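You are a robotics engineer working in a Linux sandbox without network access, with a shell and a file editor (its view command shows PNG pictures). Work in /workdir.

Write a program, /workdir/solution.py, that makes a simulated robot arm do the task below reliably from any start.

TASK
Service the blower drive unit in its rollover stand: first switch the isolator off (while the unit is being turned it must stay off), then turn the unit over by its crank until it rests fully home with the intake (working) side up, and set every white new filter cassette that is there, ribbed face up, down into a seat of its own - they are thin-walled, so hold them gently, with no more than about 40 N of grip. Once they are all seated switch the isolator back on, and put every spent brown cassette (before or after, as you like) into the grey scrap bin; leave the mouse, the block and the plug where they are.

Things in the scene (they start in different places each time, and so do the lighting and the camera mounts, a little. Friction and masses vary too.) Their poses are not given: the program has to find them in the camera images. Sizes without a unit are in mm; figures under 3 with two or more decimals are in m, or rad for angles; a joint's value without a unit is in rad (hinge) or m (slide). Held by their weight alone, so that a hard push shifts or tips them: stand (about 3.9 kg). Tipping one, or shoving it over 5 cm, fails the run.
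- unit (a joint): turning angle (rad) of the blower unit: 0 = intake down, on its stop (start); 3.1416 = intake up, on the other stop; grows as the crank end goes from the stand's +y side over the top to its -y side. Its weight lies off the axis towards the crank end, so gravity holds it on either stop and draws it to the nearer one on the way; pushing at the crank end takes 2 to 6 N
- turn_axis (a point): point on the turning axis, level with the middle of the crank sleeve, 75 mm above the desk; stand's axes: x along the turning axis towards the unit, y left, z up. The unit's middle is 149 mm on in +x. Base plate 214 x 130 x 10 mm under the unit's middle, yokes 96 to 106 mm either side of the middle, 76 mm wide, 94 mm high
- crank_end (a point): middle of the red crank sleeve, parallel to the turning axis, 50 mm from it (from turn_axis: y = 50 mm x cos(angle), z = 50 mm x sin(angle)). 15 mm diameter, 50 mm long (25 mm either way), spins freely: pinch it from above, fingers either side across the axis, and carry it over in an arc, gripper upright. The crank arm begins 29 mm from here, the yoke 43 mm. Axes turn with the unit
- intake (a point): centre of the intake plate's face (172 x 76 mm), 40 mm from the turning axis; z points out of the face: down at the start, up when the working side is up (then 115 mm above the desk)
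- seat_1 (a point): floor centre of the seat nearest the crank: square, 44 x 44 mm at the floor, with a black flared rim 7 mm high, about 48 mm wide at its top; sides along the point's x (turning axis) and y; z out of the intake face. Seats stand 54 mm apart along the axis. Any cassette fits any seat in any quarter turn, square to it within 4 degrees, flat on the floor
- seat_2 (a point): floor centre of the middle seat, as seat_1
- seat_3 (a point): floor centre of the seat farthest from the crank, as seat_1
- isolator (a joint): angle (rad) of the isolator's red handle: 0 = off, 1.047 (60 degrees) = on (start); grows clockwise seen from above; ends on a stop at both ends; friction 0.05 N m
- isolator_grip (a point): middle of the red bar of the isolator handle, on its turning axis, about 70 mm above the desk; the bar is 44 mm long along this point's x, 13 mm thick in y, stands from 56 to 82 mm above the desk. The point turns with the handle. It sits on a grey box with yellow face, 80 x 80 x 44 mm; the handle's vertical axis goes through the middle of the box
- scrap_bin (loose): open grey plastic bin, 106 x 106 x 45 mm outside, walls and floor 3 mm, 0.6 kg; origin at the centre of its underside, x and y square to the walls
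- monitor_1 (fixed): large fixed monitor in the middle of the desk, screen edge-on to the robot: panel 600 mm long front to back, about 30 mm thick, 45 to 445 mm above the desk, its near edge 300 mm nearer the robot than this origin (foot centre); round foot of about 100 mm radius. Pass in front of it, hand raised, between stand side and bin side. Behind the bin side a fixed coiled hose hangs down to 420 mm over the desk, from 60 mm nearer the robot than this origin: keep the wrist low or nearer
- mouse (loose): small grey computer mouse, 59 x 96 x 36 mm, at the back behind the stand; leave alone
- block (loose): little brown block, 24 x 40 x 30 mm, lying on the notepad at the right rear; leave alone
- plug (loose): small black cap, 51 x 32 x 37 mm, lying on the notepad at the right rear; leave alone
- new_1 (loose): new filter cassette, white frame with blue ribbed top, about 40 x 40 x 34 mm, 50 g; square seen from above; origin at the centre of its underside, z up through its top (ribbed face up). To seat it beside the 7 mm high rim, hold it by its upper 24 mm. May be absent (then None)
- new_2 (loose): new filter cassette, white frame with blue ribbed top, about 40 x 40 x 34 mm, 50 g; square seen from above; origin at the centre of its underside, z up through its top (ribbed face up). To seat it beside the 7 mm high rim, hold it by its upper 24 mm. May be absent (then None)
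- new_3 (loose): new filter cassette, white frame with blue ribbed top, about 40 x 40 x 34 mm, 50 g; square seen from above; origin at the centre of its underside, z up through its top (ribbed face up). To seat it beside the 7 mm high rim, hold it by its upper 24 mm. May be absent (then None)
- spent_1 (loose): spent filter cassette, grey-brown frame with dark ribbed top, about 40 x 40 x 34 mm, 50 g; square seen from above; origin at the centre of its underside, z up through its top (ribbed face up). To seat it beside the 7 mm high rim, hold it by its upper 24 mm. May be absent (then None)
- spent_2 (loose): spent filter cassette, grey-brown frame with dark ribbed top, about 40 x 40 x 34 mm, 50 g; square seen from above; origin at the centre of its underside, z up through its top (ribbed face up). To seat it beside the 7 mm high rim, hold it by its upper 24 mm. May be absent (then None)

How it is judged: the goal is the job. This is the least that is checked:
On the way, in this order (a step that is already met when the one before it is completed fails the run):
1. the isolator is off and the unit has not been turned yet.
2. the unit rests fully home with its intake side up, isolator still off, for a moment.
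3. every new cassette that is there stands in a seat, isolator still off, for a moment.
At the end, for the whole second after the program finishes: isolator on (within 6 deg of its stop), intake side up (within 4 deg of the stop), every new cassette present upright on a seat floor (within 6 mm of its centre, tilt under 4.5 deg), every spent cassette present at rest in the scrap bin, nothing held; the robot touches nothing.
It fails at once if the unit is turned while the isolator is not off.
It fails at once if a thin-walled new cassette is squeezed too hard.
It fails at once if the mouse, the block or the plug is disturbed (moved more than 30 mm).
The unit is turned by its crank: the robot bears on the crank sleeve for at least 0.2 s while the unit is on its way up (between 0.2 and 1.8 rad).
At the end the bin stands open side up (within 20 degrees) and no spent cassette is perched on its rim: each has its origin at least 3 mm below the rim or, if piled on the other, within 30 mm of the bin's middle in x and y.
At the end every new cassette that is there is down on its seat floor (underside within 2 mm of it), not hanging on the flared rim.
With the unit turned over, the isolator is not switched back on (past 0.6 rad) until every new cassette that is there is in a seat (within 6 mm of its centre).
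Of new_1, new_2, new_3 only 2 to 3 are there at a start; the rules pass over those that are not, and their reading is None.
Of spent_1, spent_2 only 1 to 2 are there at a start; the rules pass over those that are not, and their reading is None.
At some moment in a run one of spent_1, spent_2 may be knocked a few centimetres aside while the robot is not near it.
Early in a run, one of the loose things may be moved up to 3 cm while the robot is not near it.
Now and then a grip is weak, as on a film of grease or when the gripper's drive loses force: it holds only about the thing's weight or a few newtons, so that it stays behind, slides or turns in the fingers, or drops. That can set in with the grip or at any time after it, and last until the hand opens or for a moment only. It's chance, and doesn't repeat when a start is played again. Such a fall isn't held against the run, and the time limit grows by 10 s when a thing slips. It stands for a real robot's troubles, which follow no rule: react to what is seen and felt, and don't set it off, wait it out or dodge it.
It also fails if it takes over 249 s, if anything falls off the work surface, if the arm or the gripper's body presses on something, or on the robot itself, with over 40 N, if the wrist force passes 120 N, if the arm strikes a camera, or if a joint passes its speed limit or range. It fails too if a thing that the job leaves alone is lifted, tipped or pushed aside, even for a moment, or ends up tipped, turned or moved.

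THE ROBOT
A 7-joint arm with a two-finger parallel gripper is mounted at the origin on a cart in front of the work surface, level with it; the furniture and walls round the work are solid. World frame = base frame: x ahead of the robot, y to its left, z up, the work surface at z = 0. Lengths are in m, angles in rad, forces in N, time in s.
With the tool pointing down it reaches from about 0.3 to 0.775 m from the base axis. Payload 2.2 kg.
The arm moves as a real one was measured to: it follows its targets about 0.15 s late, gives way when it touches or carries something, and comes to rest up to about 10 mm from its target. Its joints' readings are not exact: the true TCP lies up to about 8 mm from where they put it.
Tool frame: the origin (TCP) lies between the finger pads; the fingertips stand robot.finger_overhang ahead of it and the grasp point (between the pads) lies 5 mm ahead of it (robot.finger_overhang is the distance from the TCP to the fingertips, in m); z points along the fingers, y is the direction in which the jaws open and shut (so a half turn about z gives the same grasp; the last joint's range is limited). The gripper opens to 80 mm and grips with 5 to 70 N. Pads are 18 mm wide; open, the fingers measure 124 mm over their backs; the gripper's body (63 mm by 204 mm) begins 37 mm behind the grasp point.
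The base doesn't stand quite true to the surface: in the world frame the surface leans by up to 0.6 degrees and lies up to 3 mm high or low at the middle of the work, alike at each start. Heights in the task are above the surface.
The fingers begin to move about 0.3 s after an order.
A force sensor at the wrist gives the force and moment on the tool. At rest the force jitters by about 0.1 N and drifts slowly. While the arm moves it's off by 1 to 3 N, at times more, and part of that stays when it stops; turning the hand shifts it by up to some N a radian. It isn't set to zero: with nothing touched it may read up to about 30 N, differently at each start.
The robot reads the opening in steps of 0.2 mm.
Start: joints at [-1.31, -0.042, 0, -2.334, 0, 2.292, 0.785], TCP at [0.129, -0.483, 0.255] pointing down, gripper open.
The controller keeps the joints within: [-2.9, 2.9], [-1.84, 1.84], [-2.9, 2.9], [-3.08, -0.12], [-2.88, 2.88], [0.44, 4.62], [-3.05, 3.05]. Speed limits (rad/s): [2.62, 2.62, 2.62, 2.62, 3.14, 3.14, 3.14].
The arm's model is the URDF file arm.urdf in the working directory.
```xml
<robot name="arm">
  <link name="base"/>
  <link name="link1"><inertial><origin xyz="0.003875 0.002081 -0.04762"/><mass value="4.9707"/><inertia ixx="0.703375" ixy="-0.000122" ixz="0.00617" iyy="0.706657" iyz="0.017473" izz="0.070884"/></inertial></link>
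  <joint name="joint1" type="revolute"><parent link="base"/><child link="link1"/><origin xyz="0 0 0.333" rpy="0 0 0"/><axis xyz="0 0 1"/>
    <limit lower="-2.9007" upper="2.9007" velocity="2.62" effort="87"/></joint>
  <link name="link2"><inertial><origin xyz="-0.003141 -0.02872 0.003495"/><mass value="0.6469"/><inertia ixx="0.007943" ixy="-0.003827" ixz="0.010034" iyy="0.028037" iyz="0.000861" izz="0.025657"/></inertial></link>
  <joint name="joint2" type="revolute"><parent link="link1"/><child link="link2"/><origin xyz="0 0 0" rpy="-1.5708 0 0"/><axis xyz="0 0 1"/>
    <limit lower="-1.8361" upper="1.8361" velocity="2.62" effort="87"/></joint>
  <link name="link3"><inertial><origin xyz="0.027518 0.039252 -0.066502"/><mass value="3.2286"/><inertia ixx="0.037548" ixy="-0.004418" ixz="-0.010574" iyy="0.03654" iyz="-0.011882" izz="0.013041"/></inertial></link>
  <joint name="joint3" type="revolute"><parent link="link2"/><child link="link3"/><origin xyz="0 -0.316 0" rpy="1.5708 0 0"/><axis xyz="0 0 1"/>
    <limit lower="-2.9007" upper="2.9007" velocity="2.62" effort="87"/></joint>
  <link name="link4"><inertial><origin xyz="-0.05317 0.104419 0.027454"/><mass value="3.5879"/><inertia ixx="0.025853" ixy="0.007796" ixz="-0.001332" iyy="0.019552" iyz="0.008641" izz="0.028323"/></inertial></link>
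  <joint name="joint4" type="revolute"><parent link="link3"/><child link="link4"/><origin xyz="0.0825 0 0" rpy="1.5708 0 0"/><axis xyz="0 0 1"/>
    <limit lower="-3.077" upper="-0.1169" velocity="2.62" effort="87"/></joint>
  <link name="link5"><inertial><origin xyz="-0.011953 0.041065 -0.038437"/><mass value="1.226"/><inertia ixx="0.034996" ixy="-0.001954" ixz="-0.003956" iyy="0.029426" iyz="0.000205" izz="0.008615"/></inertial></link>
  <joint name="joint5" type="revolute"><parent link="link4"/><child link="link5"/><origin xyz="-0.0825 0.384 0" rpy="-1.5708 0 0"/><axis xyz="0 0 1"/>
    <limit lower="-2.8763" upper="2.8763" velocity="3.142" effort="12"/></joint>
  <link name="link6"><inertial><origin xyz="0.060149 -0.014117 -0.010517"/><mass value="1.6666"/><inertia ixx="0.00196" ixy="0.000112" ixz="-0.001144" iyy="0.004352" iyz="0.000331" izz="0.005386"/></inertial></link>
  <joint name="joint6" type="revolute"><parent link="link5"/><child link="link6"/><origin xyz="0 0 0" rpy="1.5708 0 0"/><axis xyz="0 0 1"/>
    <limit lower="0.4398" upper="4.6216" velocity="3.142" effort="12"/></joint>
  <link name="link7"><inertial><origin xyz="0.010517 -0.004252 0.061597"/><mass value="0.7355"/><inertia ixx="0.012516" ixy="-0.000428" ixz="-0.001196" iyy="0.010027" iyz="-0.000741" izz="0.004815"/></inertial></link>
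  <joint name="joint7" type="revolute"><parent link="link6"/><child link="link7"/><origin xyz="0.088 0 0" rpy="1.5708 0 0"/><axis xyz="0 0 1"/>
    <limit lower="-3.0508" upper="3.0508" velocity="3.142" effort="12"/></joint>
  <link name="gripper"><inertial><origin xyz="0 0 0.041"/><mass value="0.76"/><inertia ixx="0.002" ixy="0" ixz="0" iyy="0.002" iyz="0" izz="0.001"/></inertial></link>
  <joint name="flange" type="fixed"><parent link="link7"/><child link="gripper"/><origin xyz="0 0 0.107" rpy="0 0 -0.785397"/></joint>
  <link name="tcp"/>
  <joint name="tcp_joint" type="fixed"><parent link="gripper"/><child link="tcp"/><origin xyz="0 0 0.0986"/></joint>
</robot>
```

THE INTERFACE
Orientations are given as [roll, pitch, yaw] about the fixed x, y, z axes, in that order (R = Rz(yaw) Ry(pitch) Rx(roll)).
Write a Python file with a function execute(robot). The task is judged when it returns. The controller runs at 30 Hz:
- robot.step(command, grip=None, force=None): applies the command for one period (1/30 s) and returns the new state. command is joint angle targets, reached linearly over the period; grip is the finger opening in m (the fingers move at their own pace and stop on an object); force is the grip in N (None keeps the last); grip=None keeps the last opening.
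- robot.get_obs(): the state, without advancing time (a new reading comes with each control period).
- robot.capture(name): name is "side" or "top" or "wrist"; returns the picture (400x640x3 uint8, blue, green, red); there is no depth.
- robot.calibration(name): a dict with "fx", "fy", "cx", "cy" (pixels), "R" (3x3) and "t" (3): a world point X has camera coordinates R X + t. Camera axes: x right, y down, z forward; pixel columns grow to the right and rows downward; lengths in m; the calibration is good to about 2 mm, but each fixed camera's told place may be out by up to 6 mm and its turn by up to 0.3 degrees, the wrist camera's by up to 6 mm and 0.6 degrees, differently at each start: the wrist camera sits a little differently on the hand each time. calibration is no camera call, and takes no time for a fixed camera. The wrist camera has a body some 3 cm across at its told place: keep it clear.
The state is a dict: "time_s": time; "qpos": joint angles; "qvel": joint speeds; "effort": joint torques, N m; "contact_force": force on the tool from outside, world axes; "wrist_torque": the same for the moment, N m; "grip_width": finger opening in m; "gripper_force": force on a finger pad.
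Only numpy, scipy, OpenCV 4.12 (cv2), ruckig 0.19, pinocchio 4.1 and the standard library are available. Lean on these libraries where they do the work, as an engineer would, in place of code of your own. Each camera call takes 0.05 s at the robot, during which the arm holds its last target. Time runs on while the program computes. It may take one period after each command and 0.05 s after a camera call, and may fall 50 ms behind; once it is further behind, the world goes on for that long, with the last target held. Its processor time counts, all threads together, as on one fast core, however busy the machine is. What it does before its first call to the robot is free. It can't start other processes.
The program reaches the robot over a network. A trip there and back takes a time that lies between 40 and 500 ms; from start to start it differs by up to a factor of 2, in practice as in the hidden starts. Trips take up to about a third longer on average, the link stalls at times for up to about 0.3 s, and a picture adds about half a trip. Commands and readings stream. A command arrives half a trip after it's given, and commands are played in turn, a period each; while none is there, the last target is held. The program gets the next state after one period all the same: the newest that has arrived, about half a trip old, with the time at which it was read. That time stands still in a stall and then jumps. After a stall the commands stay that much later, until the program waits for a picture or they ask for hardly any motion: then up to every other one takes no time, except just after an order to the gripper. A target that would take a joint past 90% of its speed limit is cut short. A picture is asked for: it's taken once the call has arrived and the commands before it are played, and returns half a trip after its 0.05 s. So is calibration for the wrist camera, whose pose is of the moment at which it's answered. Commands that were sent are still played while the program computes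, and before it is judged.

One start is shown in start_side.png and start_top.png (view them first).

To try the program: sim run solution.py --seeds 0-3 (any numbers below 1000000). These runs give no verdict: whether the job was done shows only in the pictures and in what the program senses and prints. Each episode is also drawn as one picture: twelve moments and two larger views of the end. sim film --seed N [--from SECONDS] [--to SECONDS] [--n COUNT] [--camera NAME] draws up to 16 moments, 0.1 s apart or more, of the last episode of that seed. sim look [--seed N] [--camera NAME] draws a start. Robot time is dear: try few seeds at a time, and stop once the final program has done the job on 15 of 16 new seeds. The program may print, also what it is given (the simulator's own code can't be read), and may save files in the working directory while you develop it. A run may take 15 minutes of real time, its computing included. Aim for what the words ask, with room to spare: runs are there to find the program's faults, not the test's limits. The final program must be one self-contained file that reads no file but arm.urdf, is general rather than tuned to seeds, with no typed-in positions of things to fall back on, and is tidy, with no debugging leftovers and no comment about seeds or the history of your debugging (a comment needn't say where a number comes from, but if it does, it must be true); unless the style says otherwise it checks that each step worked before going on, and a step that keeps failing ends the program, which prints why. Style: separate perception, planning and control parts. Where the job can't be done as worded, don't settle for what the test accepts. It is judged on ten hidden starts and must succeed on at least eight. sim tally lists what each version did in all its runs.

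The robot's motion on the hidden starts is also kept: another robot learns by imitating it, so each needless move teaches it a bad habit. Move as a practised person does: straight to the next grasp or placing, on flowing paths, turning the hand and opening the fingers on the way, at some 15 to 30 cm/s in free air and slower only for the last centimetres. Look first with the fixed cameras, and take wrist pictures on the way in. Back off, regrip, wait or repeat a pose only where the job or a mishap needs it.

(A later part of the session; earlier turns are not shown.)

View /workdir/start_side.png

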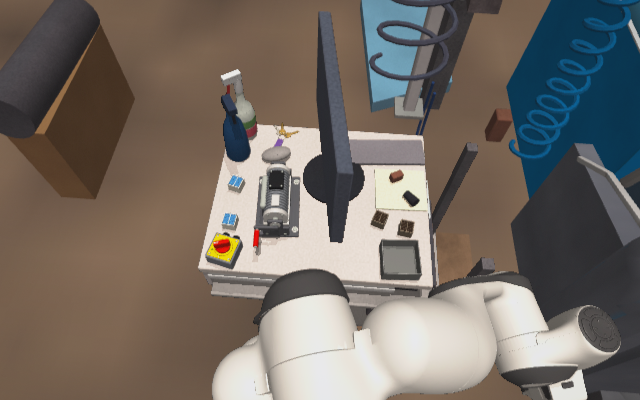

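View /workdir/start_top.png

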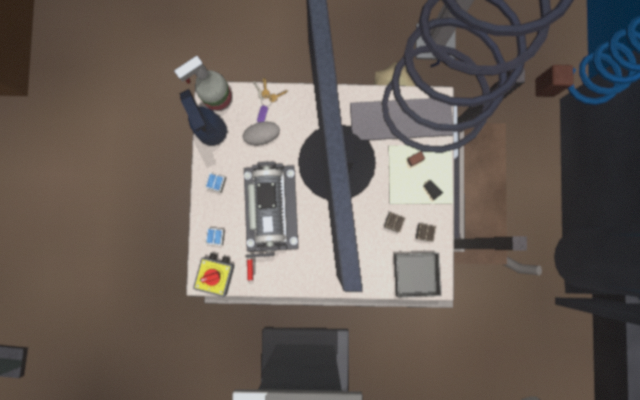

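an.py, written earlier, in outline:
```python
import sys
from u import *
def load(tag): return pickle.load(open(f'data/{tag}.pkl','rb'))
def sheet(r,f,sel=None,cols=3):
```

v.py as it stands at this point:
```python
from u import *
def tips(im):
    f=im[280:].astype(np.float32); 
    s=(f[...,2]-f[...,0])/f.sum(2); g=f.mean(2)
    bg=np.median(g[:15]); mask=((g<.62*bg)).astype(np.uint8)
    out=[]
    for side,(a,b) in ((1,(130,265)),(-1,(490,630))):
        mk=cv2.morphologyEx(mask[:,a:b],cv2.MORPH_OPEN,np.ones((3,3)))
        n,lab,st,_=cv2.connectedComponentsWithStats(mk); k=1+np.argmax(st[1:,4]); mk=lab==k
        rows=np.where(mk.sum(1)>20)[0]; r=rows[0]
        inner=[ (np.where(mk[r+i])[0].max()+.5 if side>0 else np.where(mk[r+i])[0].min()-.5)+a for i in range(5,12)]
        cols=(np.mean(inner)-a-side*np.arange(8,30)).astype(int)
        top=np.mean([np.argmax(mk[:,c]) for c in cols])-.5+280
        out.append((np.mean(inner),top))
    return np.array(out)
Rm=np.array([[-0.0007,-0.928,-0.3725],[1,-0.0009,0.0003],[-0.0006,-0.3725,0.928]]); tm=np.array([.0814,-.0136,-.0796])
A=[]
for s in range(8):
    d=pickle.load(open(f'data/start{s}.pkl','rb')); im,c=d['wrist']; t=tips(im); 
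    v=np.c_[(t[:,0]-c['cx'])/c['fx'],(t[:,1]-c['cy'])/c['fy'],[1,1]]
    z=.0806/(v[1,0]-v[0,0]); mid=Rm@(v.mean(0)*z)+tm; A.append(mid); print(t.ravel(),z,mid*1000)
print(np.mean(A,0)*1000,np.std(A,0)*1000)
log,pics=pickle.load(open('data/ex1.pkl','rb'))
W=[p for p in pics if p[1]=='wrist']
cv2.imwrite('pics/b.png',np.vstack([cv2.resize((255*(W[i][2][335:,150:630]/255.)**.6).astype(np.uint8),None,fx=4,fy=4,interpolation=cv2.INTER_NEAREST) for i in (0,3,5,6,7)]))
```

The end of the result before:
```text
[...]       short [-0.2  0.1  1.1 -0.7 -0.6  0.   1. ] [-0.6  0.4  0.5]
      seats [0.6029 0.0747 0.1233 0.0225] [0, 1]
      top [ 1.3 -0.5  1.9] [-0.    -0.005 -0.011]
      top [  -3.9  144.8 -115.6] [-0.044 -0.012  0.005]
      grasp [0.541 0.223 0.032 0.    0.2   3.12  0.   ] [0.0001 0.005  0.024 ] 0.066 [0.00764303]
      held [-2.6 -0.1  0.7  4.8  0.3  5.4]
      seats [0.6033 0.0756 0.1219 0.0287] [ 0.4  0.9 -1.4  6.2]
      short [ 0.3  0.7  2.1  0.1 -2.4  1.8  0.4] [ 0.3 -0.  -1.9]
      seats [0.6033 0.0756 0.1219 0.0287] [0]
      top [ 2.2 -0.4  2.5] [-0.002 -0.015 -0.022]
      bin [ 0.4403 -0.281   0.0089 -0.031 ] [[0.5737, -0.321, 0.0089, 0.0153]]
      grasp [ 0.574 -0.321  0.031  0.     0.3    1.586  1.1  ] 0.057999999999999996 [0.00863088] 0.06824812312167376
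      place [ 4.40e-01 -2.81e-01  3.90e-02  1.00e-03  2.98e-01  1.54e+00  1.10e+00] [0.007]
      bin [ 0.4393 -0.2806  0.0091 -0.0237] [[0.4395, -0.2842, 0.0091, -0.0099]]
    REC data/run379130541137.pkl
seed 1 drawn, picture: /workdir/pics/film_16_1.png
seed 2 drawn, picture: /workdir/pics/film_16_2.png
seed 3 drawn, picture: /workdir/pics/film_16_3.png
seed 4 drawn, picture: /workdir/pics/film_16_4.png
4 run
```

```bash
cd /workdir; cat > v.py <<'E'
from an import *
P=[]
for s in (1,2,3,4):
    r=load(f'r2_{s}'); print(s,[(i,p[0][0],round(p[2]['time_s'],1)) for i,p in enumerate(r['pics'])])
    P+= [p for p in r['pics'] if p[0]=='wrist' and fk(p[2]['qpos'])[1,3]<-.1 and p[2]['time_s']>5][:{1:4,2:2,3:3,4:2}[s]]
P.append(load('r2_1')['pics'][7])
sheet(dict(pics=P),'pics/a.png')
trace(load('r2_3'),'pics/b.png',20,54)
E
python v.py
```

View /workdir/pics/a.png

View /workdir/pics/b.png

```text
1 [(0, 'w', 0.2), (1, 't', 0.3), (2, 's', 0.5), (3, 'w', 4.4), (4, 'w', 8.9), (5, 'w', 15.8), (6, 'w', 20.7), (7, 'w', 23.8), (8, 'w', 26.5), (9, 'w', 29.7), (10, 'w', 32.4), (11, 'w', 35.5), (12, 'w', 40.0), (13, 'w', 43.1), (14, 'w', 48.2), (15, 't', 48.3), (16, 'w', 51.9), (17, 'w', 58.1), (18, 'w', 65.3), (19, 'w', 69.8), (20, 'w', 74.4)]
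2 [(0, 'w', 0.3), (1, 't', 0.4), (2, 's', 0.6), (3, 'w', 4.4), (4, 'w', 9.1), (5, 'w', 16.0), (6, 'w', 20.8), (7, 'w', 23.8), (8, 'w', 28.6), (9, 'w', 31.9), (10, 'w', 33.0), (11, 'w', 37.5), (12, 'w', 40.7), (13, 'w', 45.8), (14, 't', 46.0), (15, 'w', 49.6), (16, 'w', 55.7)]
3 [(0, 'w', 0.2), (1, 't', 0.3), (2, 's', 0.4), (3, 'w', 4.3), (4, 'w', 8.9), (5, 'w', 16.0), (6, 'w', 20.5), (7, 'w', 23.6), (8, 'w', 28.1), (9, 'w', 32.3), (10, 'w', 35.4), (11, 'w', 40.1), (12, 't', 40.3), (13, 'w', 43.9), (14, 'w', 51.7), (15, 'w', 52.6), (16, 'w', 52.9), (17, 'w', 53.1), (18, 'w', 53.3), (19, 'w', 53.6)]
4 [(0, 'w', 0.2), (1, 't', 0.4), (2, 's', 0.5), (3, 'w', 4.6), (4, 'w', 9.3), (5, 'w', 16.3), (6, 'w', 20.7), (7, 'w', 25.2), (8, 'w', 28.3), (9, 'w', 32.7), (10, 'w', 35.9), (11, 'w', 40.5), (12, 'w', 43.6), (13, 'w', 48.6), (14, 't', 48.9), (15, 'w', 52.5), (16, 'w', 58.9)]
```

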